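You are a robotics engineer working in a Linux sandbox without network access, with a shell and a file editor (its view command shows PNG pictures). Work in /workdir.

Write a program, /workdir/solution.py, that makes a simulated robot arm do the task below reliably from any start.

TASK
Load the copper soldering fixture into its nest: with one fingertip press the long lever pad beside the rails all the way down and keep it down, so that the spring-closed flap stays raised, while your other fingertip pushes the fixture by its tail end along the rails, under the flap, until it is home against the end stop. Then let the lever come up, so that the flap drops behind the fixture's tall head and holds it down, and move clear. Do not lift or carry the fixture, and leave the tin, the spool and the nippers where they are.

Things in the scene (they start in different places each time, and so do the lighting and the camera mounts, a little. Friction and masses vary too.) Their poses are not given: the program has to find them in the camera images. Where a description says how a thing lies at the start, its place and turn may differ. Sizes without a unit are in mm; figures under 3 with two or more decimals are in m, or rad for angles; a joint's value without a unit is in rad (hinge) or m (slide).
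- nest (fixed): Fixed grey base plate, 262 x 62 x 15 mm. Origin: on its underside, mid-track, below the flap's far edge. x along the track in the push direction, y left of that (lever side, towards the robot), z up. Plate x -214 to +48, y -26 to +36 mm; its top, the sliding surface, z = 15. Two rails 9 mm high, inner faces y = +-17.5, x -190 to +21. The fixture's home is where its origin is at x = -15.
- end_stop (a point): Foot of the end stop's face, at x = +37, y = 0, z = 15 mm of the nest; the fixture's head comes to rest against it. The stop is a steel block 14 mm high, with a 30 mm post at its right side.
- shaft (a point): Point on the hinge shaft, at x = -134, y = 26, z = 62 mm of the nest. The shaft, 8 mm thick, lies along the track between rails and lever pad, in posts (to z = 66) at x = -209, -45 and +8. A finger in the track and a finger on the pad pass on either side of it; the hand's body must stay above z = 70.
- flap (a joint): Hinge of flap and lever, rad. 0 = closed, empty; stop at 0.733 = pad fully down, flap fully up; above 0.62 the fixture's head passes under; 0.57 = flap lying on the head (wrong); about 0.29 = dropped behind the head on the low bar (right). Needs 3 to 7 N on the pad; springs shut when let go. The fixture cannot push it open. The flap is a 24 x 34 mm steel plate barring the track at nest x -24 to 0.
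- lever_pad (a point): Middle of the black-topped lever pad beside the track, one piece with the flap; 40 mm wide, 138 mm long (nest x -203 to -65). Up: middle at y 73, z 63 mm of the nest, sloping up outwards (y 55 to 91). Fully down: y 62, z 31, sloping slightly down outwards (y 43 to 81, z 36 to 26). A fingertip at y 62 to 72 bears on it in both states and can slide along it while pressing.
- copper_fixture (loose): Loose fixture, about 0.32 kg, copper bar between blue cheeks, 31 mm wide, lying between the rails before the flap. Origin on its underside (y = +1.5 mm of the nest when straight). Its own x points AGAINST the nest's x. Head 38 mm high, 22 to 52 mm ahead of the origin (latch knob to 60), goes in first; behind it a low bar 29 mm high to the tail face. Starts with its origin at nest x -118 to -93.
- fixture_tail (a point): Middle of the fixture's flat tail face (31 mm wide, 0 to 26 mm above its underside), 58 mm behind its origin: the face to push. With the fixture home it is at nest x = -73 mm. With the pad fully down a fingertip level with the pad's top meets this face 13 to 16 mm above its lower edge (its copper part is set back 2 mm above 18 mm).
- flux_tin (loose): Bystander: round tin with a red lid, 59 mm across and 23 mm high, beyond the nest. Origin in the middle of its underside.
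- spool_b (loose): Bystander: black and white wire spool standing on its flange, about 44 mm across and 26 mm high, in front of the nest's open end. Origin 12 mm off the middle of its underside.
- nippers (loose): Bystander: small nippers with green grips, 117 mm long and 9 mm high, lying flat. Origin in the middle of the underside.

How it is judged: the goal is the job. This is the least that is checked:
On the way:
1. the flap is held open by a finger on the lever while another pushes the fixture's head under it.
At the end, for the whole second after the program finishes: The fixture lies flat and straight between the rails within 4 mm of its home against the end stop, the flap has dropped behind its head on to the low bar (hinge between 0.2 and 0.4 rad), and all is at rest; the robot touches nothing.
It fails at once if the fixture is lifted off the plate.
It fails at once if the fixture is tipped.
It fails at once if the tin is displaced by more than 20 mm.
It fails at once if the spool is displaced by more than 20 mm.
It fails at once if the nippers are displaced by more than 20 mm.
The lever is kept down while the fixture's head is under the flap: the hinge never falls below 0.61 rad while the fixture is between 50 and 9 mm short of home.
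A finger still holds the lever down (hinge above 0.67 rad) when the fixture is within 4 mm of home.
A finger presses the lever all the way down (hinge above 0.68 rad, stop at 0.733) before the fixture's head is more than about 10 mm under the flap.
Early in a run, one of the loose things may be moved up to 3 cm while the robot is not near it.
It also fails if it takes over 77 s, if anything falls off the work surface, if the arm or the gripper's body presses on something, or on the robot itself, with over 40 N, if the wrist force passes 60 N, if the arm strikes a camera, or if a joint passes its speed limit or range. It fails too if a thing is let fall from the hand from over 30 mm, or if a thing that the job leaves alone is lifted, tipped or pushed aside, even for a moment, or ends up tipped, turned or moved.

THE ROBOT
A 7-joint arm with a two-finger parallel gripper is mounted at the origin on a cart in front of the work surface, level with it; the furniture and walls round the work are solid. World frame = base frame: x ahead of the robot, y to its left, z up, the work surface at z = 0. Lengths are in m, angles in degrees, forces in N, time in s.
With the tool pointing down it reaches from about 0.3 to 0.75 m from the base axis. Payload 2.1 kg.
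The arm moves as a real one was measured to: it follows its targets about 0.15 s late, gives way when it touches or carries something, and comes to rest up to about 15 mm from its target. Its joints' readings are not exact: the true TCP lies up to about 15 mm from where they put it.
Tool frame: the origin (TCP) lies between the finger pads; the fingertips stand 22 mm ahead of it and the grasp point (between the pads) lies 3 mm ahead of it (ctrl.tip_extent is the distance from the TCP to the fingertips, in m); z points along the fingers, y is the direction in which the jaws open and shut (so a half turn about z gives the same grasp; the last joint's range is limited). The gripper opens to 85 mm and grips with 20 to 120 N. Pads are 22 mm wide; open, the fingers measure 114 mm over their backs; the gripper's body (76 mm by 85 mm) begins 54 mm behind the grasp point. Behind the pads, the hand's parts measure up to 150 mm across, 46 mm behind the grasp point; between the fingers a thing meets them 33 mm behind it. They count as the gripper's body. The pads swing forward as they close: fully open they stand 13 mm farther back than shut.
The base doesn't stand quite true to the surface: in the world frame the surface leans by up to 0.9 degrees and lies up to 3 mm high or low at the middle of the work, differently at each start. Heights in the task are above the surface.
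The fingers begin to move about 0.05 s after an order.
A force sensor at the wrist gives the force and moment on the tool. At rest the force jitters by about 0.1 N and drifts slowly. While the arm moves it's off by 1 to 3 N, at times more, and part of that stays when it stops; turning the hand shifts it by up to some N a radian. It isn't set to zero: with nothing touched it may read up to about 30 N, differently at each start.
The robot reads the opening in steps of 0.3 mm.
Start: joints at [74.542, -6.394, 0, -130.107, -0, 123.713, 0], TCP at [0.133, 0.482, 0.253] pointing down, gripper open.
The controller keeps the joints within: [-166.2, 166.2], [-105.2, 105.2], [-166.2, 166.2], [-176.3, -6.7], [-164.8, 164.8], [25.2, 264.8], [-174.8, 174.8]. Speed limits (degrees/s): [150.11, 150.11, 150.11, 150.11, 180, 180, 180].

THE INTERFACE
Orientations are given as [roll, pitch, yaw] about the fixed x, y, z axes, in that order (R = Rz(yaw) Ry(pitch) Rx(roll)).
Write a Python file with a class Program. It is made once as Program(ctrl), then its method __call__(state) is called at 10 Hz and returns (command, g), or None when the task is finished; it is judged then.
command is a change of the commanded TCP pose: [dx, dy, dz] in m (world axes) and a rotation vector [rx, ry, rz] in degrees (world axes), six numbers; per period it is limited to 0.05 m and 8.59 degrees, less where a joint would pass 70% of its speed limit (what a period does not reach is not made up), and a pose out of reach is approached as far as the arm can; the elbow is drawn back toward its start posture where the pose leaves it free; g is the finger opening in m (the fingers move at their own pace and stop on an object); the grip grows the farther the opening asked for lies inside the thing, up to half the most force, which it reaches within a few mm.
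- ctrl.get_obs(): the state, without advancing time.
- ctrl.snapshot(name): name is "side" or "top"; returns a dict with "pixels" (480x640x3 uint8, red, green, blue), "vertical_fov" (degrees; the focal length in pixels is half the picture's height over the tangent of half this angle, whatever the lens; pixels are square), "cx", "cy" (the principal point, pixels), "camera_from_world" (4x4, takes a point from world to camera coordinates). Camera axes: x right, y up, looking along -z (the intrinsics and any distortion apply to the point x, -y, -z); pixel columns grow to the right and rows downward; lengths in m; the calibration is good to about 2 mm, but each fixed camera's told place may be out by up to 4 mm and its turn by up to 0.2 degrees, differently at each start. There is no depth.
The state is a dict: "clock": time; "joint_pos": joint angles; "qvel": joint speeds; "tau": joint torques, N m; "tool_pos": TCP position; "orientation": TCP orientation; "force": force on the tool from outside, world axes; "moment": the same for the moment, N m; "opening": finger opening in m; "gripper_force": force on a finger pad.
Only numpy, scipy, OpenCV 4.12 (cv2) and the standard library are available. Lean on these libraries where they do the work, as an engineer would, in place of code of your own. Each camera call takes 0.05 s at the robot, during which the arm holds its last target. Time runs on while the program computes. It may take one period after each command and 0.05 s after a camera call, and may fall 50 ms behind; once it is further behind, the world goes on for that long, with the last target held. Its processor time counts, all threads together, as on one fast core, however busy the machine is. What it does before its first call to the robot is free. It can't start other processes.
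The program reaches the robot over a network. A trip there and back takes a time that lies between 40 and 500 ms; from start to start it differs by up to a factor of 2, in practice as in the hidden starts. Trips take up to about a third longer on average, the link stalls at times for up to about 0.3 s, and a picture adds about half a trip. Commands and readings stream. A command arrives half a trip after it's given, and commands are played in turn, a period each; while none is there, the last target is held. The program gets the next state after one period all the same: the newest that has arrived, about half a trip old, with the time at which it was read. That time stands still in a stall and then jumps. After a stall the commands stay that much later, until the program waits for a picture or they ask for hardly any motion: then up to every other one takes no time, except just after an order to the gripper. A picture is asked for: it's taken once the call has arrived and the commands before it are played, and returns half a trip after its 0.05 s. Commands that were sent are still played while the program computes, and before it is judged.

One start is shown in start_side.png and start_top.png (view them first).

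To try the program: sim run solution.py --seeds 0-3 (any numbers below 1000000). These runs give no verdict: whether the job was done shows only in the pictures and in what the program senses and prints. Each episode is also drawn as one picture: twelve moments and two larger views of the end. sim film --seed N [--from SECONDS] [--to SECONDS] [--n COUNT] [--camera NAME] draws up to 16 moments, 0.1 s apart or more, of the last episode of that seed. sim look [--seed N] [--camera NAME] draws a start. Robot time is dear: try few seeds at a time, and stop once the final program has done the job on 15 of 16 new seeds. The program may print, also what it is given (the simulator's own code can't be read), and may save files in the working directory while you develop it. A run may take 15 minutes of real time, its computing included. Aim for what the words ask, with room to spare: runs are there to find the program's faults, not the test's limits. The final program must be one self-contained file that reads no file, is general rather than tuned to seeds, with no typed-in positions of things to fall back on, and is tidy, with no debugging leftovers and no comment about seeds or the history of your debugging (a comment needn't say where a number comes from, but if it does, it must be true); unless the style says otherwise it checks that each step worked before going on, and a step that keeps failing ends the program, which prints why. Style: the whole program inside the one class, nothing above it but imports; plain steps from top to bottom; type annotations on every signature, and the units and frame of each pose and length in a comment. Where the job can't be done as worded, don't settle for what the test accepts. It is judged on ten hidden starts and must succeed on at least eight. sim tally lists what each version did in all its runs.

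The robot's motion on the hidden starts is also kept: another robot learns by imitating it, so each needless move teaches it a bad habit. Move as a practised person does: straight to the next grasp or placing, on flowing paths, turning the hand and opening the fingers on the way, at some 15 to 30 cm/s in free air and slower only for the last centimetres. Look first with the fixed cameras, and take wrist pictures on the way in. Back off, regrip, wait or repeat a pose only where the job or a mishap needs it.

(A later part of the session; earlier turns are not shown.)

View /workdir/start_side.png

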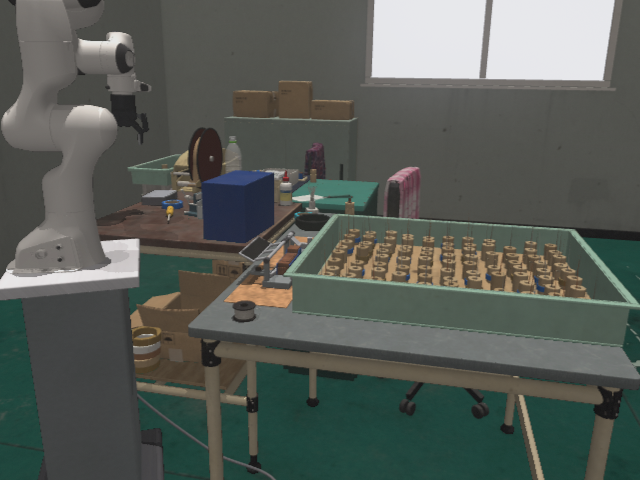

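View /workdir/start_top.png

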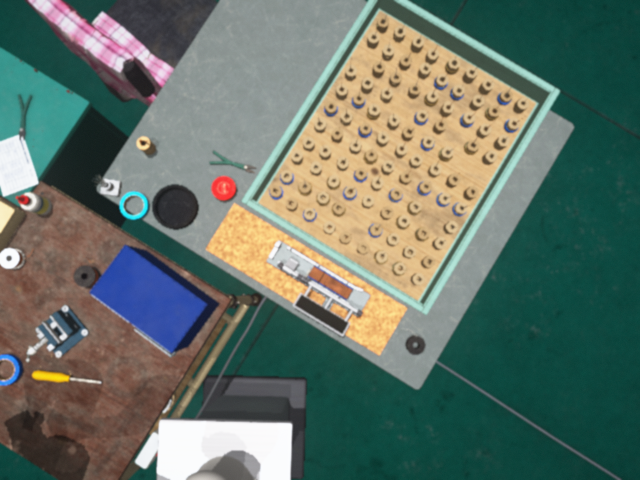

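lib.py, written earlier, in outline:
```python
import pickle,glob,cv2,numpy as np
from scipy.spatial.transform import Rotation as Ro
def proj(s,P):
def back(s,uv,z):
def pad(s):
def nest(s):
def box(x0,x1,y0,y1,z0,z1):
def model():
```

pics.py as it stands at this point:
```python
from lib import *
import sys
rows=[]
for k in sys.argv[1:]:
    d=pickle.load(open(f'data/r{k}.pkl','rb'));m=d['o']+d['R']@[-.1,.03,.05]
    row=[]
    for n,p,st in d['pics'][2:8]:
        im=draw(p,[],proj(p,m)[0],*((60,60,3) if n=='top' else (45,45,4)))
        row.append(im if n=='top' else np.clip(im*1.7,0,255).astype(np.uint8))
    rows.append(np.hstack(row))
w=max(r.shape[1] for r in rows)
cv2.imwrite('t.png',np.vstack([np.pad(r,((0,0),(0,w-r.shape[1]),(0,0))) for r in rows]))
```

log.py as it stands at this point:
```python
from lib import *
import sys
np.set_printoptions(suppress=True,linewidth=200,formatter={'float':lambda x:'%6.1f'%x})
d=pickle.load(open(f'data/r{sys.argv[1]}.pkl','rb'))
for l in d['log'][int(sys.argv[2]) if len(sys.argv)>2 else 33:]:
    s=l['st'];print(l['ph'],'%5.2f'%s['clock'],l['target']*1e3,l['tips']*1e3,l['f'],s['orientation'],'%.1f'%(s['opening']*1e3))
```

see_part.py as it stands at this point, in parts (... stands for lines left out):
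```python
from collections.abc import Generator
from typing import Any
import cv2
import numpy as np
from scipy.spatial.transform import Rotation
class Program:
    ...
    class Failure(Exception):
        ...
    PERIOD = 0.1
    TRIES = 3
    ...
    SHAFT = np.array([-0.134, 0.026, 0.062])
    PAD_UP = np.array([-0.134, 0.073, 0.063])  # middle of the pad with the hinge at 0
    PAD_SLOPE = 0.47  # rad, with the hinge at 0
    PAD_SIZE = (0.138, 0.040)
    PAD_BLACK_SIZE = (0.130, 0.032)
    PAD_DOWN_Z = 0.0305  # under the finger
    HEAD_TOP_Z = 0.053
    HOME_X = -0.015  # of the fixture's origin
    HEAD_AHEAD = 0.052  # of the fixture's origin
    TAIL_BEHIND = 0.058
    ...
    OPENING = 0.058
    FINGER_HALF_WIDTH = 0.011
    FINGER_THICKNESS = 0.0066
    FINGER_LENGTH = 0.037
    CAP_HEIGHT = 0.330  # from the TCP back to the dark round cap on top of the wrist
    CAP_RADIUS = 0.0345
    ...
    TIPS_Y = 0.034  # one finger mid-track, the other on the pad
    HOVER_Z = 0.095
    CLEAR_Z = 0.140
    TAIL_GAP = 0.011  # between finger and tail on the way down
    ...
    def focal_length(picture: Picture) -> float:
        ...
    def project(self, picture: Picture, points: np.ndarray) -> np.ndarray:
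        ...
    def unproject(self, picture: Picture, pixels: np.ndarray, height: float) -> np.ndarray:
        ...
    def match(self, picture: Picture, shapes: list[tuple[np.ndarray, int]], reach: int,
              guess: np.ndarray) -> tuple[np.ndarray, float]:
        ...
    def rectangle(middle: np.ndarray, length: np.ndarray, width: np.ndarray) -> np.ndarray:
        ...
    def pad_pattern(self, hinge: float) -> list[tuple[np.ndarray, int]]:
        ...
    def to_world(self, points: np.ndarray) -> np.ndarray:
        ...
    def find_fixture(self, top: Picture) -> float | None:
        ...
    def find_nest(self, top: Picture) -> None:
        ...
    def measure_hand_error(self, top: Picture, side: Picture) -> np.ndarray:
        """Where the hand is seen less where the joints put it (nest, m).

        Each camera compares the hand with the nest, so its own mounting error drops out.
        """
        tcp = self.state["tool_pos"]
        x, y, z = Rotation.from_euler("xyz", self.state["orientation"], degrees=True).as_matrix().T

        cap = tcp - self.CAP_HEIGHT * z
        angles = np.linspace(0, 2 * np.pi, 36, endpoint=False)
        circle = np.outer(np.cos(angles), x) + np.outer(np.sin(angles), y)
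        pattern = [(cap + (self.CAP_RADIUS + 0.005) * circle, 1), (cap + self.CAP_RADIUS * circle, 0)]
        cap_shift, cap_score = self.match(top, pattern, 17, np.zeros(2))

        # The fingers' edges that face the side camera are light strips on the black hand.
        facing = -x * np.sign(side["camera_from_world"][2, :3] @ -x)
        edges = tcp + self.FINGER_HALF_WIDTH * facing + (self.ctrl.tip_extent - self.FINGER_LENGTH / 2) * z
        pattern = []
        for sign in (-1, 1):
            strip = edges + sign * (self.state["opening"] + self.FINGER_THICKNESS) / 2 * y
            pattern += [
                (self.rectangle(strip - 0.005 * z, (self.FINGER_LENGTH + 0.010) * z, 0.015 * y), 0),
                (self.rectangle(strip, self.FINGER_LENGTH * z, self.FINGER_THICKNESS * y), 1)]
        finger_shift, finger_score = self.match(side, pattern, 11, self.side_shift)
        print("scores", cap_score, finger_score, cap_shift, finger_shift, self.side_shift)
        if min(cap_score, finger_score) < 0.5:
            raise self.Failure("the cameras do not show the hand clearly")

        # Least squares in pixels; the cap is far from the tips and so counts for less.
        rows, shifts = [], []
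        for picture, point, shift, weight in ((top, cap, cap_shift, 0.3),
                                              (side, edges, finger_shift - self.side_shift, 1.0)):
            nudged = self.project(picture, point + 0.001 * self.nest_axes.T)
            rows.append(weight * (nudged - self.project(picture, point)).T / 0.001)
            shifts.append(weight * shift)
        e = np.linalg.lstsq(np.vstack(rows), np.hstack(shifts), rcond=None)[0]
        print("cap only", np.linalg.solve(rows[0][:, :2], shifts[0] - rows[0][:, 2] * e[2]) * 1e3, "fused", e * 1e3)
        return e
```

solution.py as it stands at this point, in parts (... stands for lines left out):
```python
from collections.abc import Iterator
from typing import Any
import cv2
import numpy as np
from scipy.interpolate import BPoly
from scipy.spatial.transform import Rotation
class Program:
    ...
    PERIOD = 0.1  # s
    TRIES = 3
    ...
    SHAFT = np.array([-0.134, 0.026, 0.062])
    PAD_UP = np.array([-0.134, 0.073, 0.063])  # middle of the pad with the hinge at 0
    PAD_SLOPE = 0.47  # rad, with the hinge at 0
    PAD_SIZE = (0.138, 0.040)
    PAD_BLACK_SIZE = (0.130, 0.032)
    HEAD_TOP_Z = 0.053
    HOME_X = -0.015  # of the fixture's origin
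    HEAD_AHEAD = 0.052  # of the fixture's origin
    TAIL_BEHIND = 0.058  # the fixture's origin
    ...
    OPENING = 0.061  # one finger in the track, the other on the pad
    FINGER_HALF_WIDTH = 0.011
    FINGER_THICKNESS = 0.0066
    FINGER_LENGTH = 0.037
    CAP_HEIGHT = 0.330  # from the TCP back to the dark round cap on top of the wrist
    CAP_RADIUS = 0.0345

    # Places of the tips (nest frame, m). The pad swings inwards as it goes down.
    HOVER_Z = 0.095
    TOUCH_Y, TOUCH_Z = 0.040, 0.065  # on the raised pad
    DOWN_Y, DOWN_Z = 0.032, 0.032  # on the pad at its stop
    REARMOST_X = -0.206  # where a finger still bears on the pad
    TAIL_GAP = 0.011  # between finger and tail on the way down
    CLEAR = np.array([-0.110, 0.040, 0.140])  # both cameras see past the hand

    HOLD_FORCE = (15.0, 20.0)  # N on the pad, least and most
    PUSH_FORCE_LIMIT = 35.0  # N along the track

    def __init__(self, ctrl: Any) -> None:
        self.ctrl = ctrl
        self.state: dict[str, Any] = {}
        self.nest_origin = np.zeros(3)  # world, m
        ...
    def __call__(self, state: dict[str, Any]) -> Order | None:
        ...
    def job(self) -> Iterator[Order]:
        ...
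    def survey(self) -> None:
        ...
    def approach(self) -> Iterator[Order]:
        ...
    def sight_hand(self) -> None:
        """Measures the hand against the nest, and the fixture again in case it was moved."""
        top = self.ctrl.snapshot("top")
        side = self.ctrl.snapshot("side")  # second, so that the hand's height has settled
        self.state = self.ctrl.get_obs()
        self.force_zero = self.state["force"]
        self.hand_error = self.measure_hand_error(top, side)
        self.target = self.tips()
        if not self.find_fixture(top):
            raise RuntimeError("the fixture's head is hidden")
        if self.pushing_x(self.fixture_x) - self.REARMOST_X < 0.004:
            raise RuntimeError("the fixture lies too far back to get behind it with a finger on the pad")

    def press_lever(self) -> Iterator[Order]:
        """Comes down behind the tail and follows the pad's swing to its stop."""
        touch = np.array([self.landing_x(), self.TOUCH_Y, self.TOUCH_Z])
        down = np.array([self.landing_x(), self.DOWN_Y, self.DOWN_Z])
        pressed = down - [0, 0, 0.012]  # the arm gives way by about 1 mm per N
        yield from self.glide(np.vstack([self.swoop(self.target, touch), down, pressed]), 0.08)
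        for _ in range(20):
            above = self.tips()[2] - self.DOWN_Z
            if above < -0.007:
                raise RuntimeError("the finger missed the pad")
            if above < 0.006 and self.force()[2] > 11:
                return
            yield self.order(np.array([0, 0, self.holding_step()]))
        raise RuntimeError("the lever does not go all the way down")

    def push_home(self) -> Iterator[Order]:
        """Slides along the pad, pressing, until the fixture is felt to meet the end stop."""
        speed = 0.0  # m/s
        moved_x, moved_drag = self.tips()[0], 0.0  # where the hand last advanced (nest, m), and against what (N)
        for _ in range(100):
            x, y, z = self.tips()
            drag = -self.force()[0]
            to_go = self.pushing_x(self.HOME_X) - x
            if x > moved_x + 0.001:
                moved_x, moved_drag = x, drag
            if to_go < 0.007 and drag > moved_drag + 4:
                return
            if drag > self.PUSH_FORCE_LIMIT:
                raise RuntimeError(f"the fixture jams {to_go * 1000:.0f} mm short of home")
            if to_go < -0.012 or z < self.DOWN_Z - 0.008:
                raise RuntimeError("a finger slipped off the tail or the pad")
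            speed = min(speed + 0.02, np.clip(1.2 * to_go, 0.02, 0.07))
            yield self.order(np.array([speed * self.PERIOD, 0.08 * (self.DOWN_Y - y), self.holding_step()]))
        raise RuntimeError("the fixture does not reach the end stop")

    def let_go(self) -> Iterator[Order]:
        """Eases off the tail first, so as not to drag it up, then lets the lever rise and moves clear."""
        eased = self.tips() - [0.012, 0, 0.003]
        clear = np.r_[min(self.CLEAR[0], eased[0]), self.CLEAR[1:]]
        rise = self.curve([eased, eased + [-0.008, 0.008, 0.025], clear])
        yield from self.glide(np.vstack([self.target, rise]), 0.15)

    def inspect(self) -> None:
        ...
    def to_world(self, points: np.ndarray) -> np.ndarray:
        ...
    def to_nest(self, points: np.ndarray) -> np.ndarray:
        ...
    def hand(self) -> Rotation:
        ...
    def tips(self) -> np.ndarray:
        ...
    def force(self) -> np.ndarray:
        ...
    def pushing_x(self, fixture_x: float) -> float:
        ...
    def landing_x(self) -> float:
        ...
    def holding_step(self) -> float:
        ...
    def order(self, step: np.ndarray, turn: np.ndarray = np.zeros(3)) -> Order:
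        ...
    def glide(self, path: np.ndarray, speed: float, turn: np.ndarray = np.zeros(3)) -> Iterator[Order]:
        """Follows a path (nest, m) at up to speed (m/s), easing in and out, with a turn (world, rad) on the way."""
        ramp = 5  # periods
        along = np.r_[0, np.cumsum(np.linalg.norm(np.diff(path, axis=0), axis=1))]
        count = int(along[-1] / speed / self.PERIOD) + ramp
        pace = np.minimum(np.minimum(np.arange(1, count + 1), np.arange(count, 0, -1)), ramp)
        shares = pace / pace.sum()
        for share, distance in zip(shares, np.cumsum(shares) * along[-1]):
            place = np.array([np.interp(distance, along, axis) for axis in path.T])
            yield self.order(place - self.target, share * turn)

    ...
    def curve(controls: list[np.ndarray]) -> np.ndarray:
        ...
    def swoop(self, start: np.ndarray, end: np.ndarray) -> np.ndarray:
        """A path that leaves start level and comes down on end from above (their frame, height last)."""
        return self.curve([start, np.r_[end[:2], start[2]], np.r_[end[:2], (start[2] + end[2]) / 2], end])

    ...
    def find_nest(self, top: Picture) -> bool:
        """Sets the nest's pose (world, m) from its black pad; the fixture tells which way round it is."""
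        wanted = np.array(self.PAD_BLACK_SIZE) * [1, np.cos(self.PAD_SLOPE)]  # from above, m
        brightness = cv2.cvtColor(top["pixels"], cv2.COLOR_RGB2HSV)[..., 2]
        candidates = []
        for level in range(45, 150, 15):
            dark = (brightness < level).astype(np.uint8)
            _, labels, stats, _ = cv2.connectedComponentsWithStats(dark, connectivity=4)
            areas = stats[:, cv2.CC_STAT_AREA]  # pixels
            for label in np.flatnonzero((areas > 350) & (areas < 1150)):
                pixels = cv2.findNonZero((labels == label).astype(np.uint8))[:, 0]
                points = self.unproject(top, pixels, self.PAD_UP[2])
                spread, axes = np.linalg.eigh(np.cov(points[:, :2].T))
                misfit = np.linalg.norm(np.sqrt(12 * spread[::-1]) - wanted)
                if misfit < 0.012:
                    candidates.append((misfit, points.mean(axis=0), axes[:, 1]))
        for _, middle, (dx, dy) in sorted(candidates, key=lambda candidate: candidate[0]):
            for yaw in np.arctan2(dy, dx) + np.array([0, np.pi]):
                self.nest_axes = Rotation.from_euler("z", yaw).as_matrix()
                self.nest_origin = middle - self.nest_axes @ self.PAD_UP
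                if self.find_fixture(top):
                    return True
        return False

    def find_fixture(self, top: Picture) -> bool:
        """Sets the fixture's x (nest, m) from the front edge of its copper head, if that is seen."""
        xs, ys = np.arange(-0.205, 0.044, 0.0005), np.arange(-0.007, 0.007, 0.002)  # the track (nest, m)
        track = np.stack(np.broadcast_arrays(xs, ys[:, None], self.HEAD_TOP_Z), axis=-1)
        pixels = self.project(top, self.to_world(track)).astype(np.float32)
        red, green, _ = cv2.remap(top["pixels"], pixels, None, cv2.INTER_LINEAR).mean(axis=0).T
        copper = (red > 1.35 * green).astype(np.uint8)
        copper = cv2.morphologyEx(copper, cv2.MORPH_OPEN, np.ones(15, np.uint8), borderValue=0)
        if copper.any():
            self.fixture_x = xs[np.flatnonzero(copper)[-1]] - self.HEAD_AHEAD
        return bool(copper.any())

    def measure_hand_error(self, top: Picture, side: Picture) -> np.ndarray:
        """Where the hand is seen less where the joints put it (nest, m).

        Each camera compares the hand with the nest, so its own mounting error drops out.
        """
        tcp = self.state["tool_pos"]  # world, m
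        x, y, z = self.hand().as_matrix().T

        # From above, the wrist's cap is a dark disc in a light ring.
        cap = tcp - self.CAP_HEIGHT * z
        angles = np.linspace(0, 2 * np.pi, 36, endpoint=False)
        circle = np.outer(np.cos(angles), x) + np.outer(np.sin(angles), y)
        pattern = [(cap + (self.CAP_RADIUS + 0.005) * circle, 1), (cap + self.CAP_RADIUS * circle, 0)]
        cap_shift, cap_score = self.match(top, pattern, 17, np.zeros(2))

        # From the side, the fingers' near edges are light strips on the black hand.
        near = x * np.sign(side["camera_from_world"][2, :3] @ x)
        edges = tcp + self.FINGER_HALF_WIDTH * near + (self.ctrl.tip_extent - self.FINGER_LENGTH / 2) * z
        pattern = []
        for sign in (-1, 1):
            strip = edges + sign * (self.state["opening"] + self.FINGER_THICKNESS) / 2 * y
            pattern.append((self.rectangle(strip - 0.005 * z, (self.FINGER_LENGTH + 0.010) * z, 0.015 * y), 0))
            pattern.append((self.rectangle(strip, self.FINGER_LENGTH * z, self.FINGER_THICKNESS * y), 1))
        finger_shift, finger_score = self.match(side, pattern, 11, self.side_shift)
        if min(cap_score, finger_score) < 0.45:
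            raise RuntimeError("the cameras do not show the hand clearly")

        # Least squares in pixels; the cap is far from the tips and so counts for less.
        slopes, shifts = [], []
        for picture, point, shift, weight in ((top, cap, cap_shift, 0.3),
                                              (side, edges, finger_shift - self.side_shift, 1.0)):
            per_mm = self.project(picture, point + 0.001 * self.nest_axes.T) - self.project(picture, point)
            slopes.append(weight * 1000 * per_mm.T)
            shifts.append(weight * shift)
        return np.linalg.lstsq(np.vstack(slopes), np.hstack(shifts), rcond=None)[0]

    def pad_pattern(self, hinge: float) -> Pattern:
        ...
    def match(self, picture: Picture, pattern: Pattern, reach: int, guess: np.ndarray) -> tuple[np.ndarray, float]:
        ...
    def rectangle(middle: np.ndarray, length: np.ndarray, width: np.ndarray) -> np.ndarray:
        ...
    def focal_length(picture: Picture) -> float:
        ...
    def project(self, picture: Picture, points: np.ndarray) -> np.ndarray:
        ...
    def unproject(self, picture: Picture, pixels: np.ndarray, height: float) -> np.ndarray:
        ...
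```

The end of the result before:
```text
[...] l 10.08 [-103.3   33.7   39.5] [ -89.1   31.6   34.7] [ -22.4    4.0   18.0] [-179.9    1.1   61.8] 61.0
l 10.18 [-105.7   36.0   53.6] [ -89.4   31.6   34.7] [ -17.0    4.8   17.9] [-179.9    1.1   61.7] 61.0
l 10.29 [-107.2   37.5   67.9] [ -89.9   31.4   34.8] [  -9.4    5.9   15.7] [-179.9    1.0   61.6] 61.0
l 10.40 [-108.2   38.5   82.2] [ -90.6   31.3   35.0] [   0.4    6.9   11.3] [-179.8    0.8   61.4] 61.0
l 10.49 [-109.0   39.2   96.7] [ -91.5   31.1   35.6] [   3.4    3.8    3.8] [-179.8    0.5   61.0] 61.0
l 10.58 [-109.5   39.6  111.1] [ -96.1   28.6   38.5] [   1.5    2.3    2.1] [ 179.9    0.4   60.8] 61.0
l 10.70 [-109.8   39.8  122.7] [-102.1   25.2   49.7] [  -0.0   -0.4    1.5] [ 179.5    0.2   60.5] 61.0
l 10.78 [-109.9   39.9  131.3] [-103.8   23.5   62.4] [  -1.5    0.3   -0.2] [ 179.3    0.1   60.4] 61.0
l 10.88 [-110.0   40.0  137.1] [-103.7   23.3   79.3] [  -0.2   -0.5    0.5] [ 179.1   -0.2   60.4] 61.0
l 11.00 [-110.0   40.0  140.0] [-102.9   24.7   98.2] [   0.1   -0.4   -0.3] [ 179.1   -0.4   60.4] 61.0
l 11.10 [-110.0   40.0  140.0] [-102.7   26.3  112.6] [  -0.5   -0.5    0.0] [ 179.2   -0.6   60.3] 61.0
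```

```bash
cd /workdir; cat > v6.py <<'E'
from lib import *
np.set_printoptions(suppress=True,precision=2,linewidth=220)
def prof(p,o,R,xs,z):
    ys=np.arange(-.007,.007,.002);tr=np.stack(np.broadcast_arrays(xs,ys[:,None],z),-1)
    px=proj(p,(tr@R.T+o).reshape(-1,3)).reshape(len(ys),-1,2).astype(np.float32)
    return cv2.remap(p['pixels'],px,None,cv2.INTER_LINEAR).mean(0)
for f in sorted(glob.glob('data/r*.pkl')):
    d=pickle.load(open(f,'rb'));o,R=d['o'],d['R']
    c=prof(d['pics'][-2][1],o,R,np.arange(28,52,1.5)/1e3,.053);print(c[:,0]/c[:,1])
    xs=np.arange(-205,0,.25)/1e3
    c=prof(d['pics'][0][1],o,R,xs,.053);a=xs[c[:,0]>1.35*c[:,1]][-1]
    c=prof(d['pics'][0][1],o,R,xs,.044);b=xs[c[:,0]>1.35*c[:,1]][0];print('len',(a-b)*1e3)
    for n,p,st in d['pics'][2:4]: print(n,st['clock'],(st['tool_pos']-o)@R*1e3)
E
python3 v6.py
python3 - <<'E'
s=open('solution.py').read()
s=s.replace("""        ramp = 5  # periods
""","""        ramp = 7  # periods
""")
s=s.replace("""        pace = np.minimum(np.minimum(np.arange(1, count + 1), np.arange(count, 0, -1)), ramp)
""","""        from_ends = np.minimum(np.arange(1, count + 1), np.arange(count, 0, -1))
        pace = 1 - np.cos(np.pi * np.minimum(from_ends / ramp, 1))
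""")
s=s.replace("""        return self.curve([start, np.r_[end[:2], start[2]], np.r_[end[:2], (start[2] + end[2]) / 2], end])
""","""        above = np.r_[end[:2], start[2]]
        return self.curve([start, above, above, end])
""")
s=s.replace("TAIL_GAP = 0.011","TAIL_GAP = 0.013").replace("to_go < 0.007","to_go < 0.009")
open('solution.py','w').write(s)
E
cat solution.py wrap.py > dev.py; sim run dev.py --seeds 4-9
```

```text
[1.65 1.67 1.67 1.65 1.57 1.4  1.23 1.12 1.05 1.04 1.06 1.12 1.21 1.29 1.33 1.33]
len 107.50000000000001
top 4.9 [-193.52   45.63  114.  ]
side 5.3083 [-195.38   43.43  114.68]
[1.65 1.65 1.66 1.64 1.56 1.4  1.22 1.1  1.04 1.02 1.02 1.07 1.16 1.27 1.33 1.34]
len 106.75000000000001
top 4.8333 [-186.42   45.83  115.43]
side 5.1833 [-188.95   43.84  114.4 ]
[1.66 1.66 1.66 1.63 1.5  1.32 1.17 1.08 1.04 1.03 1.06 1.12 1.22 1.33 1.41 1.42]
len 105.25
top 5.1667 [-181.06   45.99  114.93]
side 5.5833 [-183.53   44.05  114.55]
[1.72 1.72 1.72 1.71 1.63 1.47 1.27 1.14 1.07 1.08 1.14 1.24 1.33 1.35 1.34 1.33]
len 107.25000000000001
top 4.8917 [-185.03   45.71  115.49]
side 5.2333 [-187.49   43.83  114.44]
seed 4: ran (14.05 s, 0.07 s of it while the program computed)
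  peaks (forces smoothed over 0.04 s; joint_speed as a share of its limit): {'wrist_N': 28.46, 'joint_speed': 0.21}
  printed:
    Done: the fixture is seen 2.5 mm short of home and the hinge at 0.28 rad.
    key 21721 scores [0.85, 0.79, 0.77] fx [-98.0, -97.5, -17.5] e [ 2.3  6.7 -2.5]
    push start [-177.9   31.    31.5] end [-84.6  32.7  30.3] y 31.0 33.5 z 30.3 31.5 Fz 10.1 18.0 Fx -17.5 n 28
seed 5: ran (15.08 s, 0.07 s of it while the program computed)
  peaks (forces smoothed over 0.04 s; joint_speed as a share of its limit): {'wrist_N': 30.17, 'joint_speed': 0.2}
  printed:
    Done: the fixture is seen 1.5 mm short of home and the hinge at 0.32 rad.
    key 21797 scores [0.88, 0.75, 0.74] fx [-117.0, -117.0, -16.5] e [2.5 1.8 4.3]
    push start [-196.5   31.8   32.1] end [-85.3  31.8  32.8] y 30.9 32.3 z 31.6 32.8 Fz 12.2 20.3 Fx -19.3 n 29
seed 6: ran (25.23 s, 0.08 s of it while the program computed)
  peaks (forces smoothed over 0.04 s; joint_speed as a share of its limit): {'wrist_N': 28.29, 'joint_speed': 0.19}
  printed:
    Try 1: the fixture's head is hidden.
    Try 2: the fixture's head is hidden.
    Try 3: the fixture's head is hidden.
    Done: the fixture is seen 1.5 mm short of home and the hinge at 0.28 rad.
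    key 24801 scores [0.83, 0.81, 0.68, 0.82, 0.69, 0.83, 0.69] fx [-102.5, -102.5, -16.5, -16.5] e [ 0.8  2.9 -2.3]
    push start [-183.2   32.1   32.2] end [-90.7  32.6  31. ] y 31.5 34.0 z 30.9 32.2 Fz 9.3 17.5 Fx -18.6 n 50
seed 7: ran (14.72 s, 0.07 s of it while the program computed)
  peaks (forces smoothed over 0.04 s; joint_speed as a share of its limit): {'wrist_N': 33.19, 'joint_speed': 0.19}
  printed:
    Done: the fixture is seen 1.5 mm short of home and the hinge at 0.32 rad.
    key 24020 scores [0.89, 0.8, 0.6] fx [-99.5, -99.5, -16.5] e [ 3.3 -0.4  3.9]
    push start [-179.2   30.7   33.6] end [-86.2  31.3  34. ] y 29.6 31.3 z 33.1 34.0 Fz 15.6 21.4 Fx -23.2 n 28
seed 8: ran (14.34 s, 0.08 s of it while the program computed)
  peaks (forces smoothed over 0.04 s; joint_speed as a share of its limit): {'wrist_N': 26.08, 'joint_speed': 0.2}
  printed:
    Done: the fixture is seen 2.0 mm short of home and the hinge at 0.24 rad.
    key 21911 scores [0.83, 0.78, 0.74] fx [-116.5, -116.5, -17.0] e [2.1 3.7 1.8]
    push start [-197.2   31.2   32. ] end [-85.4  32.4  31. ] y 31.1 33.5 z 31.0 32.0 Fz 9.9 18.1 Fx -14.4 n 28
seed 9: ran (14.25 s, 0.07 s of it while the program computed)
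  peaks (forces smoothed over 0.04 s; joint_speed as a share of its limit): {'wrist_N': 31.88, 'joint_speed': 0.19}
  printed:
    Done: the fixture is seen 3.0 mm short of home and the hinge at 0.28 rad.
    key 21638 scores [0.84, 0.79, 0.55] fx [-119.5, -119.5, -18.0] e [ 7.3 -1.8  4.9]
    push start [-199.9   30.3   35.2] end [-85.1  30.4  34.2] y 30.3 31.7 z 34.2 35.2 Fz 11.1 20.1 Fx -22.0 n 33
seed 4 drawn, picture: /workdir/pics/film_24_4.png
seed 5 drawn, picture: /workdir/pics/film_24_5.png
seed 6 drawn, picture: /workdir/pics/film_24_6.png
seed 7 drawn, picture: /workdir/pics/film_24_7.png
seed 8 drawn, picture: /workdir/pics/film_24_8.png
seed 9 drawn, picture: /workdir/pics/film_24_9.png
6 run
```

```bash
cd /workdir; python3 pics.py 24801 21638 24020 21721 21911
```

View /workdir/t.png

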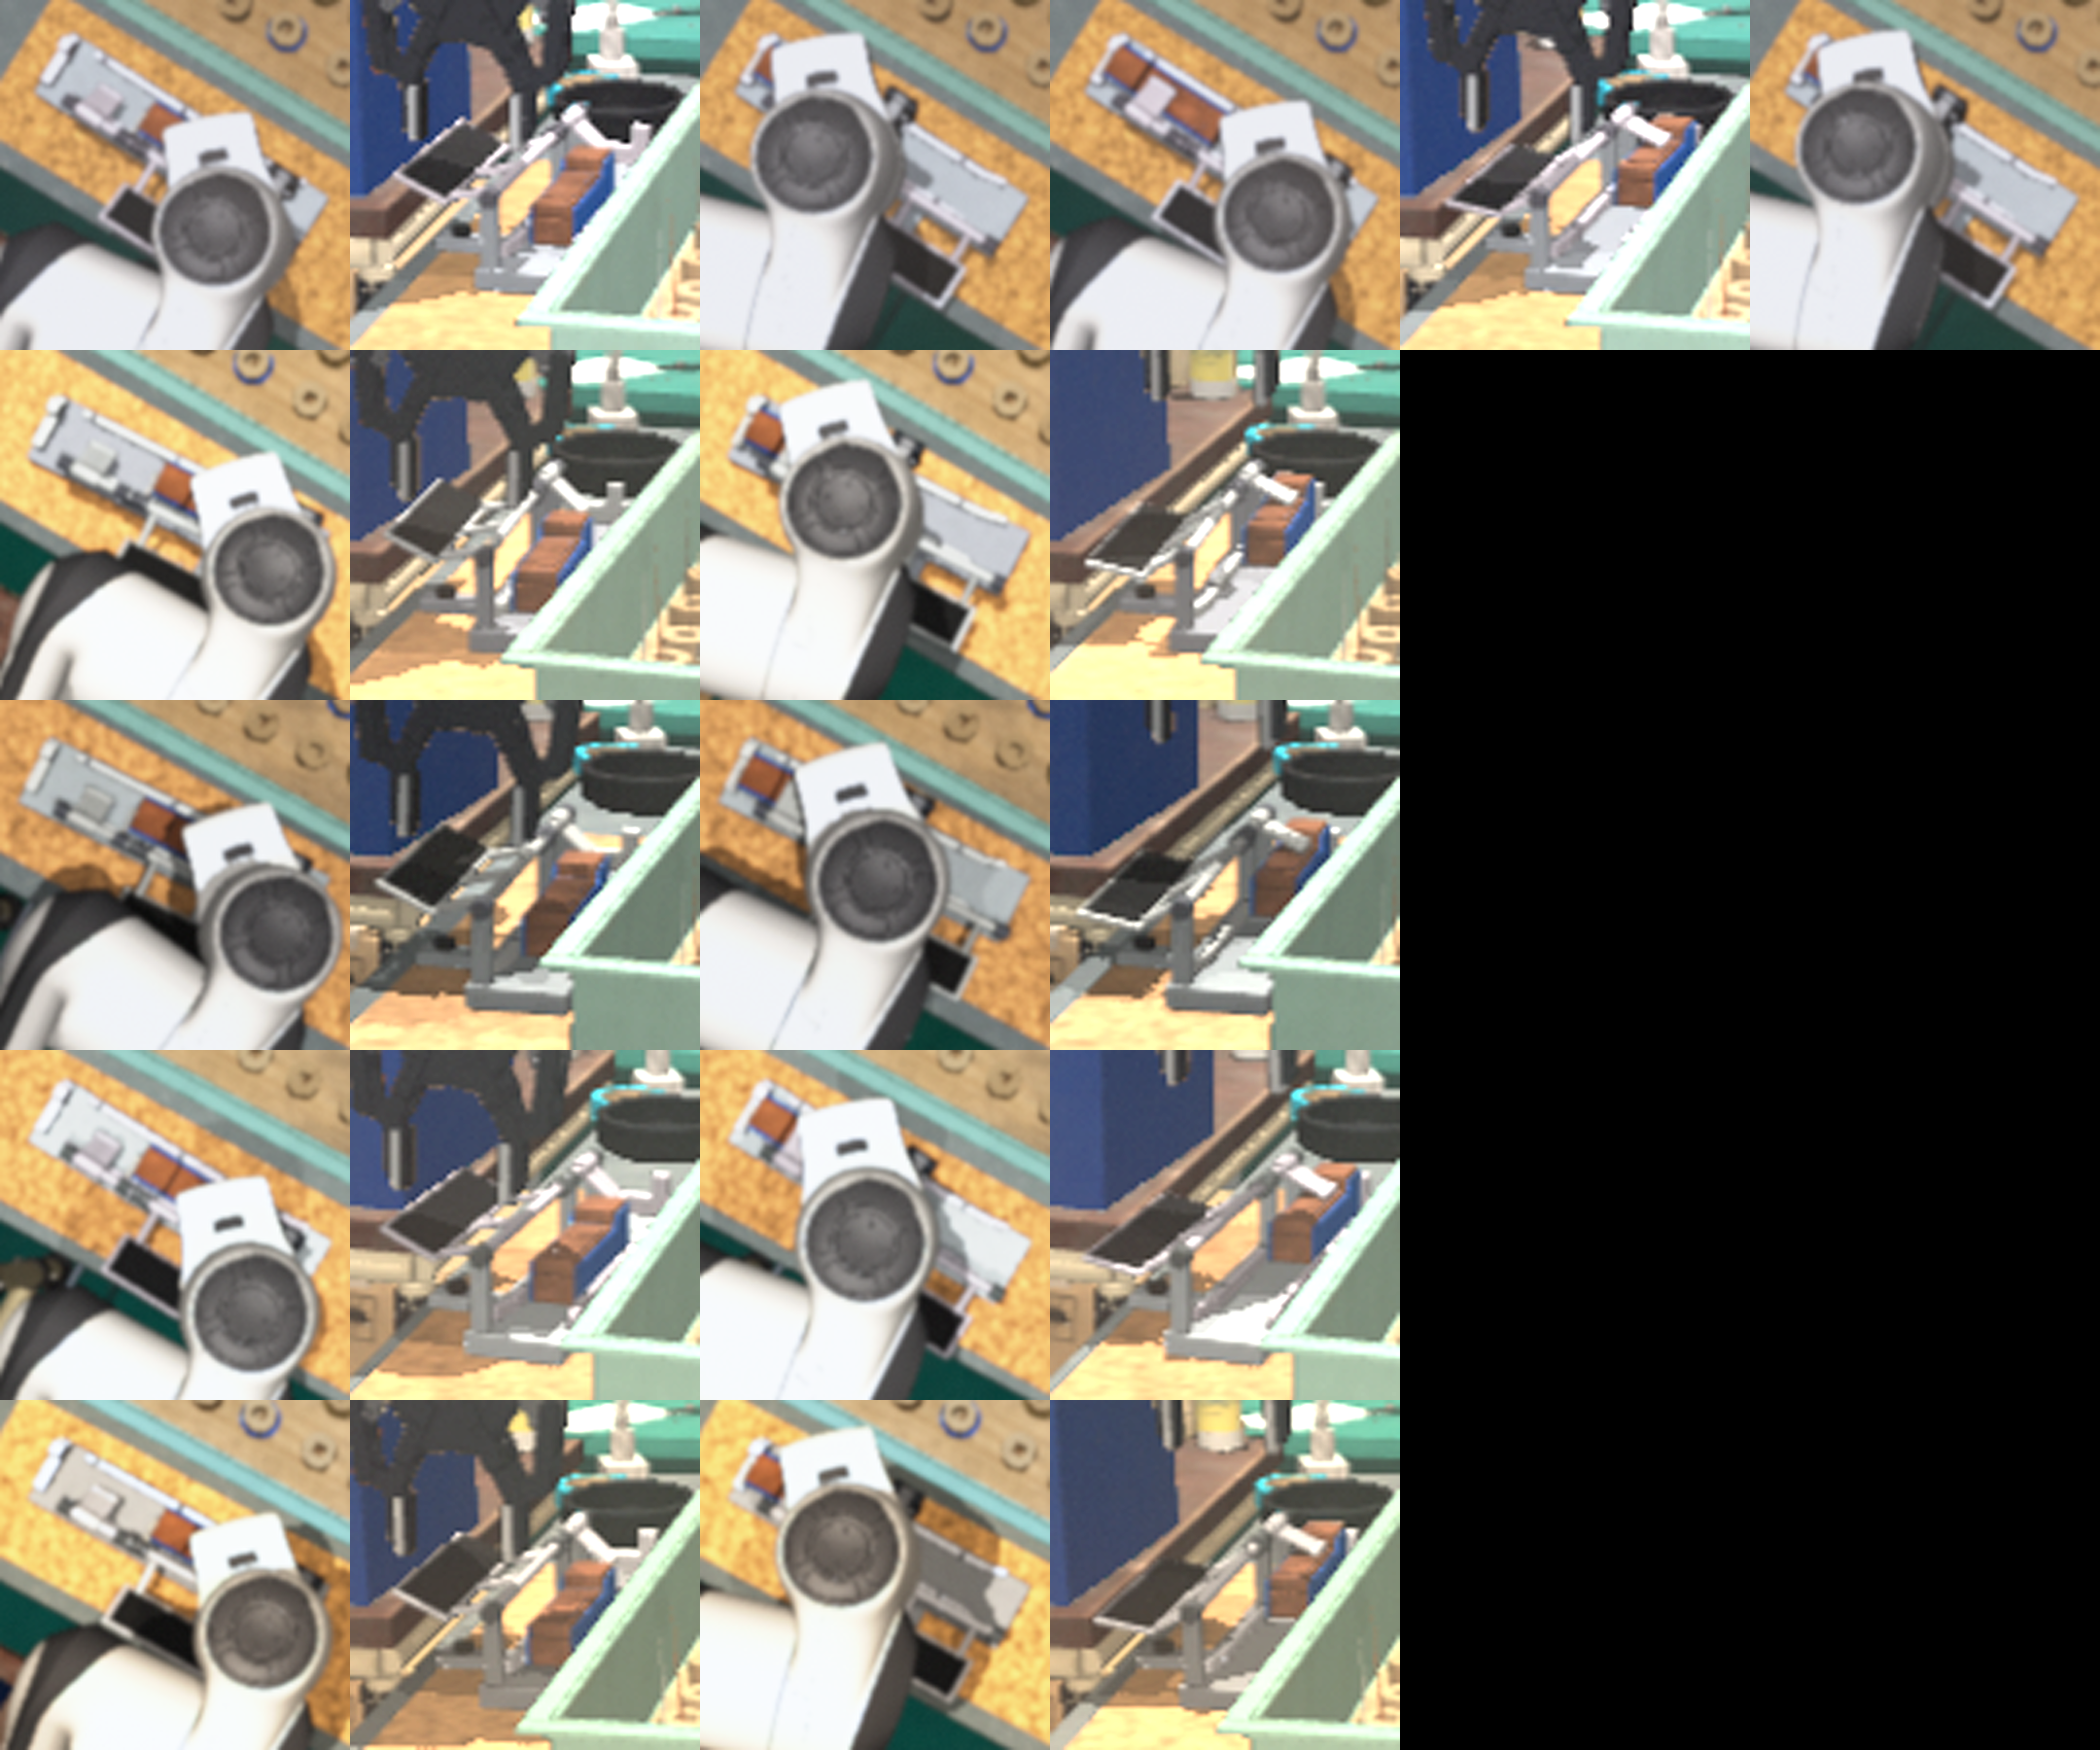

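```bash
cd /workdir; cp solution.py old.py; python3 - <<'E'
s=open('solution.py').read()
def rep(a,b):
    global s
    assert s.count(a)==1,a
    s=s.replace(a,b)
rep("""        pattern = []
        for sign in (-1, 1):
            strip = edges + sign * (self.state["opening"] + self.FINGER_THICKNESS) / 2 * y
            pattern.append((self.rectangle(strip - 0.005 * z, (self.FINGER_LENGTH + 0.010) * z, 0.015 * y), 0))
            pattern.append((self.rectangle(strip, self.FINGER_LENGTH * z, self.FINGER_THICKNESS * y), 1))
""","""        length, half_width = self.FINGER_LENGTH * z, self.FINGER_HALF_WIDTH * near
        pattern = []
        for outwards in (-y, y):
            strip = edges + (self.state["opening"] + self.FINGER_THICKNESS) / 2 * outwards
            thickness = self.FINGER_THICKNESS * outwards
            for face in (strip - thickness / 2, strip + thickness / 2):
                pattern.append((self.rectangle(face - half_width, length, 2 * half_width), 0))
            pattern.append((self.rectangle(strip + thickness / 2 - length / 3, length, 2 * thickness), 0))
            pattern.append((self.rectangle(strip, length, thickness), 1))
""")
rep("""np.arange(-0.007, 0.007, 0.002)""","""np.arange(-0.003, 0.010, 0.002)""")
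rep("""        copper = cv2.morphologyEx(copper, cv2.MORPH_OPEN, np.ones(15, np.uint8), borderValue=0)
        if copper.any():
            self.fixture_x = xs[np.flatnonzero(copper)[-1]] - self.HEAD_AHEAD
        return bool(copper.any())
""","""        copper = np.flatnonzero(cv2.morphologyEx(copper, cv2.MORPH_OPEN, np.ones(15, np.uint8), borderValue=0))
        if not copper.size:
            return False
        # The edge is blurred: it lies where the redness has fallen to half.
        near_edge = np.flatnonzero(abs(xs - xs[copper[-1]] + 0.002) < 0.006)
        redness = (red - green)[near_edge]
        self.fixture_x = xs[near_edge[redness > redness.max() / 2][-1]] - self.HEAD_AHEAD
        return True
""")
rep("""    CLEAR = np.array([-0.110, 0.040, 0.140])  # both cameras see past the hand
""","""    CLEAR_Z = 0.135
    CLEAR_BACK = 0.070  # so that the wrist does not hide the fixture's head from above
""")
rep("""        clear = np.r_[min(self.CLEAR[0], eased[0]), self.CLEAR[1:]]
        rise = self.curve([eased, eased + [-0.008, 0.008, 0.025], clear])
""","""        clear = np.array([self.tips()[0] - self.CLEAR_BACK, self.TOUCH_Y, self.CLEAR_Z])
        rise = self.curve([eased, eased + [-0.005, 0.015, 0.045], clear])
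""")
rep("""        if not self.find_fixture(top):
            raise RuntimeError("the fixture's head is hidden")
        if self.pushing_x""","""        self.find_fixture(top)  # if the wrist hides the head, the last sighting stands
        if self.pushing_x""")
open('solution.py','w').write(s)
E
cat > v7.py <<'E'
from lib import *
import types,old,solution
np.set_printoptions(suppress=True,precision=1,linewidth=200)
for f in sorted(glob.glob('data/r*.pkl')):
    d=pickle.load(open(f,'rb'));out=[f]
    for M in(old,solution):
        P=M.Program(types.SimpleNamespace(tip_extent=.022));P.nest_origin,P.nest_axes,P.side_shift=d['o'],d['R'],d['ss']
        sc=[];m=P.match
        def mm(*a):
            r=m(*a);sc.append(round(r[1],2));return r
        P.match=mm;P.state=d['pics'][3][2]
        e=P.measure_hand_error(d['pics'][2][1],d['pics'][3][1])*1e3
        fx=[round(float(P.fixture_x)*1e3,1) if P.find_fixture(d['pics'][i][1]) else None for i in(0,2,-2)]
        out+=[e,sc,fx,'|']
    print(*out)
E
python3 v7.py
```

```text
data/r20875.pkl [-0.8 -1.7  4.5] [0.77, 0.79] [-112.5, -112.5, -16.5] | [-0.6 -2.2  5.1] [0.77, 0.85] [-111.5, -111.5, -15.0] |
data/r21550.pkl [-0.  -1.6  2.4] [0.85, 0.66] [-106.0, -105.5, -16.5] | [-0.  -1.6  1.8] [0.85, 0.85] [-104.5, -104.5, -15.0] |
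data/r21638.pkl [ 7.3 -1.8  4.9] [0.79, 0.55] [-119.5, -119.5, -18.0] | [ 7.3 -1.7  1.8] [0.79, 0.85] [-118.5, -118.5, -17.0] |
data/r21721.pkl [ 2.3  6.7 -2.5] [0.79, 0.77] [-98.0, -97.5, -17.5] | [ 2.4  6.7 -1.9] [0.79, 0.84] [-97.0, -97.0, -16.5] |
data/r21761.pkl [-4.5 -1.9  8.9] [0.81, 0.75] [-101.0, -101.0, -17.0] | [-4.5 -1.9  8.9] [0.81, 0.86] [-100.5, -100.0, -15.5] |
data/r21797.pkl [2.5 1.8 4.3] [0.75, 0.74] [-117.0, -117.0, -16.5] | [2.7 1.4 4.3] [0.75, 0.82] [-117.0, -116.5, -15.5] |
data/r21911.pkl [2.1 3.7 1.8] [0.78, 0.74] [-116.5, -116.5, -17.0] | [2.1 3.6 2.4] [0.78, 0.86] [-115.5, -115.5, -16.0] |
data/r22220.pkl [0.2 5.5 1.5] [0.89, 0.72] [-104.5, -104.5, -16.0] | [0.3 5.5 2.7] [0.89, 0.84] [-104.0, -104.0, -15.0] |
data/r24020.pkl [ 3.3 -0.4  3.9] [0.8, 0.6] [-99.5, -99.5, -16.5] | [ 3.3 -0.4  3.3] [0.8, 0.83] [-99.0, -99.0, -16.0] |
data/r24801.pkl [ 2.2  2.2 -1.4] [0.81, 0.68] [-102.5, -102.5, -16.5] | [ 2.2  2.2 -1.4] [0.81, 0.85] [-101.5, -101.5, -15.0] |
```

```bash
cd /workdir; python3 log.py 21911 44; python3 - <<'E'
s=open('solution.py').read()
def rep(a,b):
    global s
    assert s.count(a)==1,a
    s=s.replace(a,b)
rep("""        for _, middle, (dx, dy) in sorted(candidates, key=lambda candidate: candidate[0]):
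            for yaw in np.arctan2(dy, dx) + np.array([0, np.pi]):
                self.nest_axes = Rotation.from_euler("z", yaw).as_matrix()
                self.nest_origin = middle - self.nest_axes @ self.PAD_UP
                if self.find_fixture(top):
                    return True
""","""        for _, middle, across in sorted(candidates, key=lambda candidate: candidate[0]):
            left = -across * np.sign(across @ middle[:2])  # the lever's side is towards the robot
            self.nest_axes = Rotation.from_euler("z", np.arctan2(-left[0], left[1])).as_matrix()
            self.nest_origin = middle - self.nest_axes @ self.PAD_UP
            if self.find_fixture(top):
                return True
""")
rep("axes[:, 1]))","axes[:, 0]))")
rep("from its black pad; the fixture tells which way round it is.","from its black pad, if one is seen with the fixture beside it.")
rep("HOLD_FORCE = (15.0, 20.0)","HOLD_FORCE = (17.0, 22.0)")
rep("down - [0, 0, 0.012]","down - [0, 0, 0.014]")
rep("finger_score) < 0.45","finger_score) < 0.5")
open('solution.py','w').write(s)
E
cat solution.py wrap.py > dev.py; sim run dev.py --seeds 6; sim run dev.py --seeds 10-14
```

```text
p  5.93 [-198.5   40.2   84.2] [-199.2   47.7   94.0] [   0.0   -0.1    0.2] [-178.9    0.9   58.9] 61.0
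p  6.04 [-198.5   40.0   77.3] [-198.8   47.2   94.0] [  -0.4    0.2   -0.1] [-178.9    0.8   58.9] 61.0
p  6.13 [-198.5   40.0   70.0] [-198.3   46.0   94.6] [  -0.1   -0.2   -0.0] [-179.0    0.7   58.9] 61.0
p  6.23 [-198.5   39.5   62.8] [-197.8   44.5   95.4] [   0.2    0.1    0.3] [-179.1    0.6   58.9] 61.0
p  6.34 [-198.5   37.7   55.7] [-197.4   43.9   93.9] [   0.8   -0.1    0.8] [-179.1    0.5   58.8] 61.0
p  6.43 [-198.5   36.0   48.6] [-197.3   43.8   89.5] [  -0.2   -0.0    0.8] [-179.1    0.4   58.8] 61.0
p  6.53 [-198.5   34.3   41.6] [-197.4   43.6   81.9] [  -0.6   -0.0    0.0] [-179.0    0.5   58.8] 61.0
p  6.64 [-198.5   32.7   34.8] [-197.5   43.5   72.5] [   0.4    0.3    0.4] [-178.9    0.6   58.8] 61.0
p  6.72 [-198.5   32.0   29.0] [-197.5   43.2   66.4] [   0.0   -0.4    1.8] [-178.9    0.6   58.9] 61.0
p  6.83 [-198.5   32.0   24.6] [-197.4   42.0   59.1] [  -0.4    0.7    2.3] [-179.0    0.6   58.9] 61.0
p  6.92 [-198.5   32.0   21.7] [-197.4   41.0   54.4] [   0.1    1.1    3.1] [-178.9    0.5   58.9] 61.0
p  7.03 [-198.5   32.0   20.4] [-197.4   39.6   47.9] [   0.6    0.8    3.0] [-178.9    0.5   58.9] 61.0
p  7.12 [-198.5   32.0   20.0] [-197.3   37.6   42.4] [   0.6    0.6    4.0] [-179.0    0.5   58.9] 61.0
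p  7.23 [-198.5   32.0   18.8] [-197.3   34.6   36.8] [  -0.4   -0.5    4.7] [-179.2    0.5   58.9] 61.0
p  7.33 [-198.5   32.0   17.6] [-197.3   32.5   33.7] [  -0.1   -1.8    5.4] [-179.4    0.5   58.9] 61.0
h  7.44 [-196.5   32.1   17.4] [-197.2   31.2   32.0] [  -1.5    2.9   13.0] [-179.5    0.4   58.8] 61.0
h  7.54 [-192.5   32.1   17.4] [-197.3   31.1   31.8] [  -1.3    2.8   15.1] [-179.4    0.2   58.8] 61.0
h  7.63 [-186.5   32.2   17.4] [-197.3   31.2   31.7] [  -1.6    3.0   15.7] [-179.4    0.1   58.7] 61.0
h  7.73 [-179.5   32.3   17.4] [-197.3   31.2   31.6] [  -2.0    3.2   17.1] [-179.4   -0.0   58.6] 61.0
h  7.83 [-172.5   32.3   17.4] [-197.2   31.2   31.5] [  -3.8    3.2   17.7] [-179.4   -0.1   58.6] 61.0
h  7.93 [-165.5   32.4   17.4] [-197.0   31.2   31.5] [  -6.4    3.1   17.8] [-179.3   -0.2   58.6] 61.0
h  8.03 [-158.5   32.5   17.4] [-196.5   31.2   31.5] [ -10.0    3.4   18.1] [-179.3   -0.1   59.0] 61.0
h  8.14 [-151.5   32.5   17.4] [-195.8   31.2   31.5] [  -8.8    3.3   17.8] [-179.4    0.1   59.6] 61.0
h  8.24 [-144.5   32.6   17.4] [-189.9   31.6   31.5] [ -10.8    3.5   16.9] [-179.4   -0.0   60.2] 61.0
h  8.34 [-137.5   32.5   17.1] [-181.1   32.6   31.4] [  -9.3    1.7   13.1] [-179.3   -0.2   60.5] 61.0
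h  8.43 [-130.5   32.4   16.5] [-173.2   33.5   31.3] [  -8.1    1.0    9.9] [-179.3   -0.3   60.5] 61.0
h  8.54 [-123.5   32.3   16.2] [-165.5   33.5   31.2] [  -9.1    2.1   11.9] [-179.3   -0.4   60.4] 61.0
h  8.64 [-116.5   32.2   15.7] [-159.5   33.4   31.2] [  -9.5    1.7   11.5] [-179.4   -0.4   60.4] 61.0
h  8.73 [-109.5   32.0   15.3] [-153.7   33.3   31.2] [  -9.3    2.2   11.6] [-179.5   -0.4   60.4] 61.0
h  8.84 [-102.5   31.9   14.9] [-146.3   33.2   31.1] [ -10.0    1.9   11.6] [-179.5   -0.3   60.4] 61.0
h  8.94 [ -95.8   31.9   14.7] [-139.7   33.1   31.1] [ -10.5    1.9   12.8] [-179.6   -0.3   60.4] 61.0
h  9.02 [ -89.7   31.8   14.5] [-134.8   33.0   31.1] [ -10.4    2.2   13.7] [-179.7   -0.3   60.5] 61.0
h  9.14 [ -84.6   31.7   14.5] [-126.5   32.9   31.1] [ -11.4    2.5   14.8] [-179.8   -0.3   60.5] 61.0
h  9.23 [ -80.0   31.6   14.5] [-122.3   32.8   31.0] [ -12.6    4.7   16.4] [-179.9   -0.1   60.5] 61.0
h  9.33 [ -76.3   31.6   14.4] [-115.4   32.8   31.1] [ -11.4    3.4   14.3] [-179.9   -0.2   60.5] 61.0
h  9.44 [ -73.5   31.5   14.4] [-106.8   32.6   31.1] [ -12.3    3.9   15.1] [ 180.0   -0.3   60.6] 61.0
h  9.52 [ -71.4   31.5   14.4] [-101.8   32.6   31.1] [ -11.6    4.8   15.8] [ 179.9   -0.3   60.7] 61.0
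h  9.64 [ -69.4   31.4   14.4] [ -95.3   32.5   31.1] [ -10.5    4.1   15.7] [ 179.9   -0.3   60.7] 61.0
h  9.72 [ -67.4   31.4   14.4] [ -92.2   32.4   31.1] [ -10.5    4.3   16.6] [ 179.9   -0.3   60.6] 61.0
h  9.84 [ -65.4   31.4   14.4] [ -88.0   32.4   31.0] [ -12.7    3.7   16.5] [ 180.0   -0.3   60.6] 61.0
h  9.95 [ -63.4   31.3   14.4] [ -85.6   32.4   31.0] [ -10.5    3.9   16.6] [-180.0   -0.2   60.6] 61.0
h 10.05 [ -61.4   31.3   14.4] [ -85.4   32.4   31.0] [ -13.4    4.4   16.2] [-179.9   -0.1   60.5] 61.0
h 10.14 [ -59.4   31.3   14.4] [ -85.4   32.4   31.0] [ -14.4    4.4   16.9] [-179.9    0.0   60.5] 61.0
l 10.24 [ -60.1   31.3   14.6] [ -85.3   32.4   31.0] [ -15.6    4.5   16.8] [-179.8    0.1   60.5] 61.0
l 10.34 [ -62.5   31.4   15.5] [ -85.2   32.3   31.0] [ -17.0    4.4   16.9] [-179.8    0.3   60.5] 61.0
l 10.44 [ -67.6   31.5   17.4] [ -85.0   32.3   31.0] [ -18.1    4.7   17.2] [-179.7    0.4   60.3] 61.0
l 10.53 [ -75.7   31.7   20.2] [ -84.7   32.3   31.0] [ -20.0    4.7   17.2] [-179.7    0.5   60.2] 61.0
l 10.65 [ -86.4   32.0   24.1] [ -84.8   32.3   31.0] [ -18.9    4.8   17.3] [-179.7    0.6   60.1] 61.0
l 10.74 [ -97.8   32.8   29.5] [ -84.8   32.3   31.0] [ -18.7    4.6   17.1] [-179.7    0.6   60.1] 61.0
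l 10.85 [-100.8   35.6   42.8] [ -85.0   32.3   31.0] [ -15.8    5.3   16.9] [-179.7    0.6   60.0] 61.0
l 10.95 [-103.0   37.3   56.5] [ -85.4   32.2   31.0] [ -10.0    6.5   16.3] [-179.7    0.6   60.0] 61.0
l 11.02 [-104.7   38.4   70.4] [ -85.7   32.0   31.1] [  -4.8    7.0   14.0] [-179.7    0.6   60.0] 61.0
l 11.02 [-106.1   39.1   84.2] [ -85.7   32.0   31.1] [  -4.8    7.0   14.0] [-179.7    0.6   60.0] 61.0
l 11.23 [-107.3   39.6   98.2] [ -88.8   30.4   32.9] [   1.7    3.1    2.0] [-179.7    0.3   59.4] 61.0
l 11.34 [-108.2   39.9  111.4] [ -93.9   26.2   38.7] [  -0.1    1.0    2.6] [ 179.7    0.1   58.8] 61.0
l 11.43 [-109.0   40.0  122.7] [ -96.1   25.1   43.1] [   0.5    2.1    2.9] [ 179.5   -0.1   58.6] 61.0
l 11.54 [-109.5   40.0  131.3] [ -96.2   25.7   48.3] [   0.2    0.6    1.0] [ 179.4   -0.1   58.6] 61.0
l 11.63 [-109.8   40.0  136.7] [ -96.3   24.8   57.5] [   0.7   -0.2   -1.3] [ 179.3   -0.2   58.5] 61.0
l 11.75 [-110.0   40.0  139.3] [ -97.5   24.0   74.2] [   0.5   -0.3   -0.0] [ 179.2   -0.4   58.4] 61.0
l 11.82 [-110.0   40.0  140.0] [ -98.4   24.2   86.3] [  -0.5   -0.2    0.2] [ 179.2   -0.5   58.4] 61.0
l 11.93 [-110.0   40.0  140.0] [ -99.5   25.4  103.3] [   0.5   -0.7   -0.2] [ 179.2   -0.7   58.3] 61.0
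seed 6: ran (13.92 s, 0.07 s of it while the program computed)
  peaks (forces smoothed over 0.04 s; joint_speed as a share of its limit): {'wrist_N': 31.42, 'joint_speed': 0.19}
  printed:
    Done: the fixture is seen 0.5 mm short of home and the hinge at 0.28 rad.
    key 24801 scores [0.83, 0.81, 0.83] fx [-101.5, -101.5, -15.5] e [ 2.1  2.2 -0.7]
    push start [-182.2   31.9   32.6] end [-84.7  32.4  32.2] y 31.9 34.0 z 32.1 32.6 Fz 11.8 20.2 Fx -19.8 n 31
seed 6 drawn, picture: /workdir/pics/film_25_6.png
1 run
seed 10: ran (14.47 s, 0.07 s of it while the program computed)
  peaks (forces smoothed over 0.04 s; joint_speed as a share of its limit): {'wrist_N': 29.64, 'joint_speed': 0.19}
  printed:
    Done: the fixture is seen 0.5 mm short of home and the hinge at 0.28 rad.
    key 23051 scores [0.88, 0.82, 0.88] fx [-107.5, -107.0, -15.5] e [ 3.6  1.4 -0.5]
    push start [-187.1   31.1   31.9] end [-87.3  32.4  31.3] y 31.0 32.6 z 31.2 31.9 Fz 12.4 21.5 Fx -17.8 n 28
seed 11: ran (14.73 s, 0.08 s of it while the program computed)
  peaks (forces smoothed over 0.04 s; joint_speed as a share of its limit): {'wrist_N': 34.48, 'joint_speed': 0.22}
  printed:
    Done: the fixture is seen 1.0 mm short of home and the hinge at 0.32 rad.
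    key 22929 scores [0.86, 0.85, 0.85] fx [-94.5, -94.5, -16.0] e [-2.1  5.5  6.4]
    push start [-174.6   30.6   31.8] end [-85.2  32.4  30.9] y 30.6 33.0 z 30.8 31.8 Fz 13.5 22.9 Fx -21.6 n 28
seed 12: ran (14.41 s, 0.08 s of it while the program computed)
  peaks (forces smoothed over 0.04 s; joint_speed as a share of its limit): {'wrist_N': 36.04, 'joint_speed': 0.2}
  printed:
    Done: the fixture is seen 1.5 mm short of home and the hinge at 0.32 rad.
    key 24730 scores [0.84, 0.79, 0.81] fx [-96.5, -96.5, -16.5] e [4.7 2.9 3.2]
    push start [-176.5   31.3   31.8] end [-85.4  32.8  31.3] y 31.3 33.7 z 31.2 31.8 Fz 12.5 20.4 Fx -25.8 n 33
seed 13: ran (14.06 s, 0.08 s of it while the program computed)
  peaks (forces smoothed over 0.04 s; joint_speed as a share of its limit): {'wrist_N': 34.21, 'joint_speed': 0.21}
  printed:
    Done: the fixture is seen 2.0 mm short of home and the hinge at 0.32 rad.
    key 20850 scores [0.84, 0.83, 0.81] fx [-96.0, -96.0, -17.0] e [4.1 1.  1.1]
    push start [-175.8   31.9   32.3] end [-85.7  32.9  31.5] y 31.8 33.6 z 31.4 32.3 Fz 13.7 21.5 Fx -21.4 n 28
seed 14: ran (13.86 s, 0.07 s of it while the program computed)
  peaks (forces smoothed over 0.04 s; joint_speed as a share of its limit): {'wrist_N': 29.63, 'joint_speed': 0.2}
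  printed:
    Done: the fixture is seen 1.0 mm short of home and the hinge at 0.32 rad.
    key 20850 scores [0.87, 0.78, 0.84] fx [-107.0, -107.5, -16.0] e [7.  5.2 3. ]
    push start [-187.1   30.3   31.6] end [-84.9  33.4  29.9] y 30.3 33.6 z 29.8 31.6 Fz 10.4 19.3 Fx -17.6 n 31
seed 10 drawn, picture: /workdir/pics/film_30_10.png
seed 11 drawn, picture: /workdir/pics/film_30_11.png
seed 12 drawn, picture: /workdir/pics/film_30_12.png
seed 13 drawn, picture: /workdir/pics/film_30_13.png
seed 14 drawn, picture: /workdir/pics/film_30_14.png
5 run
```

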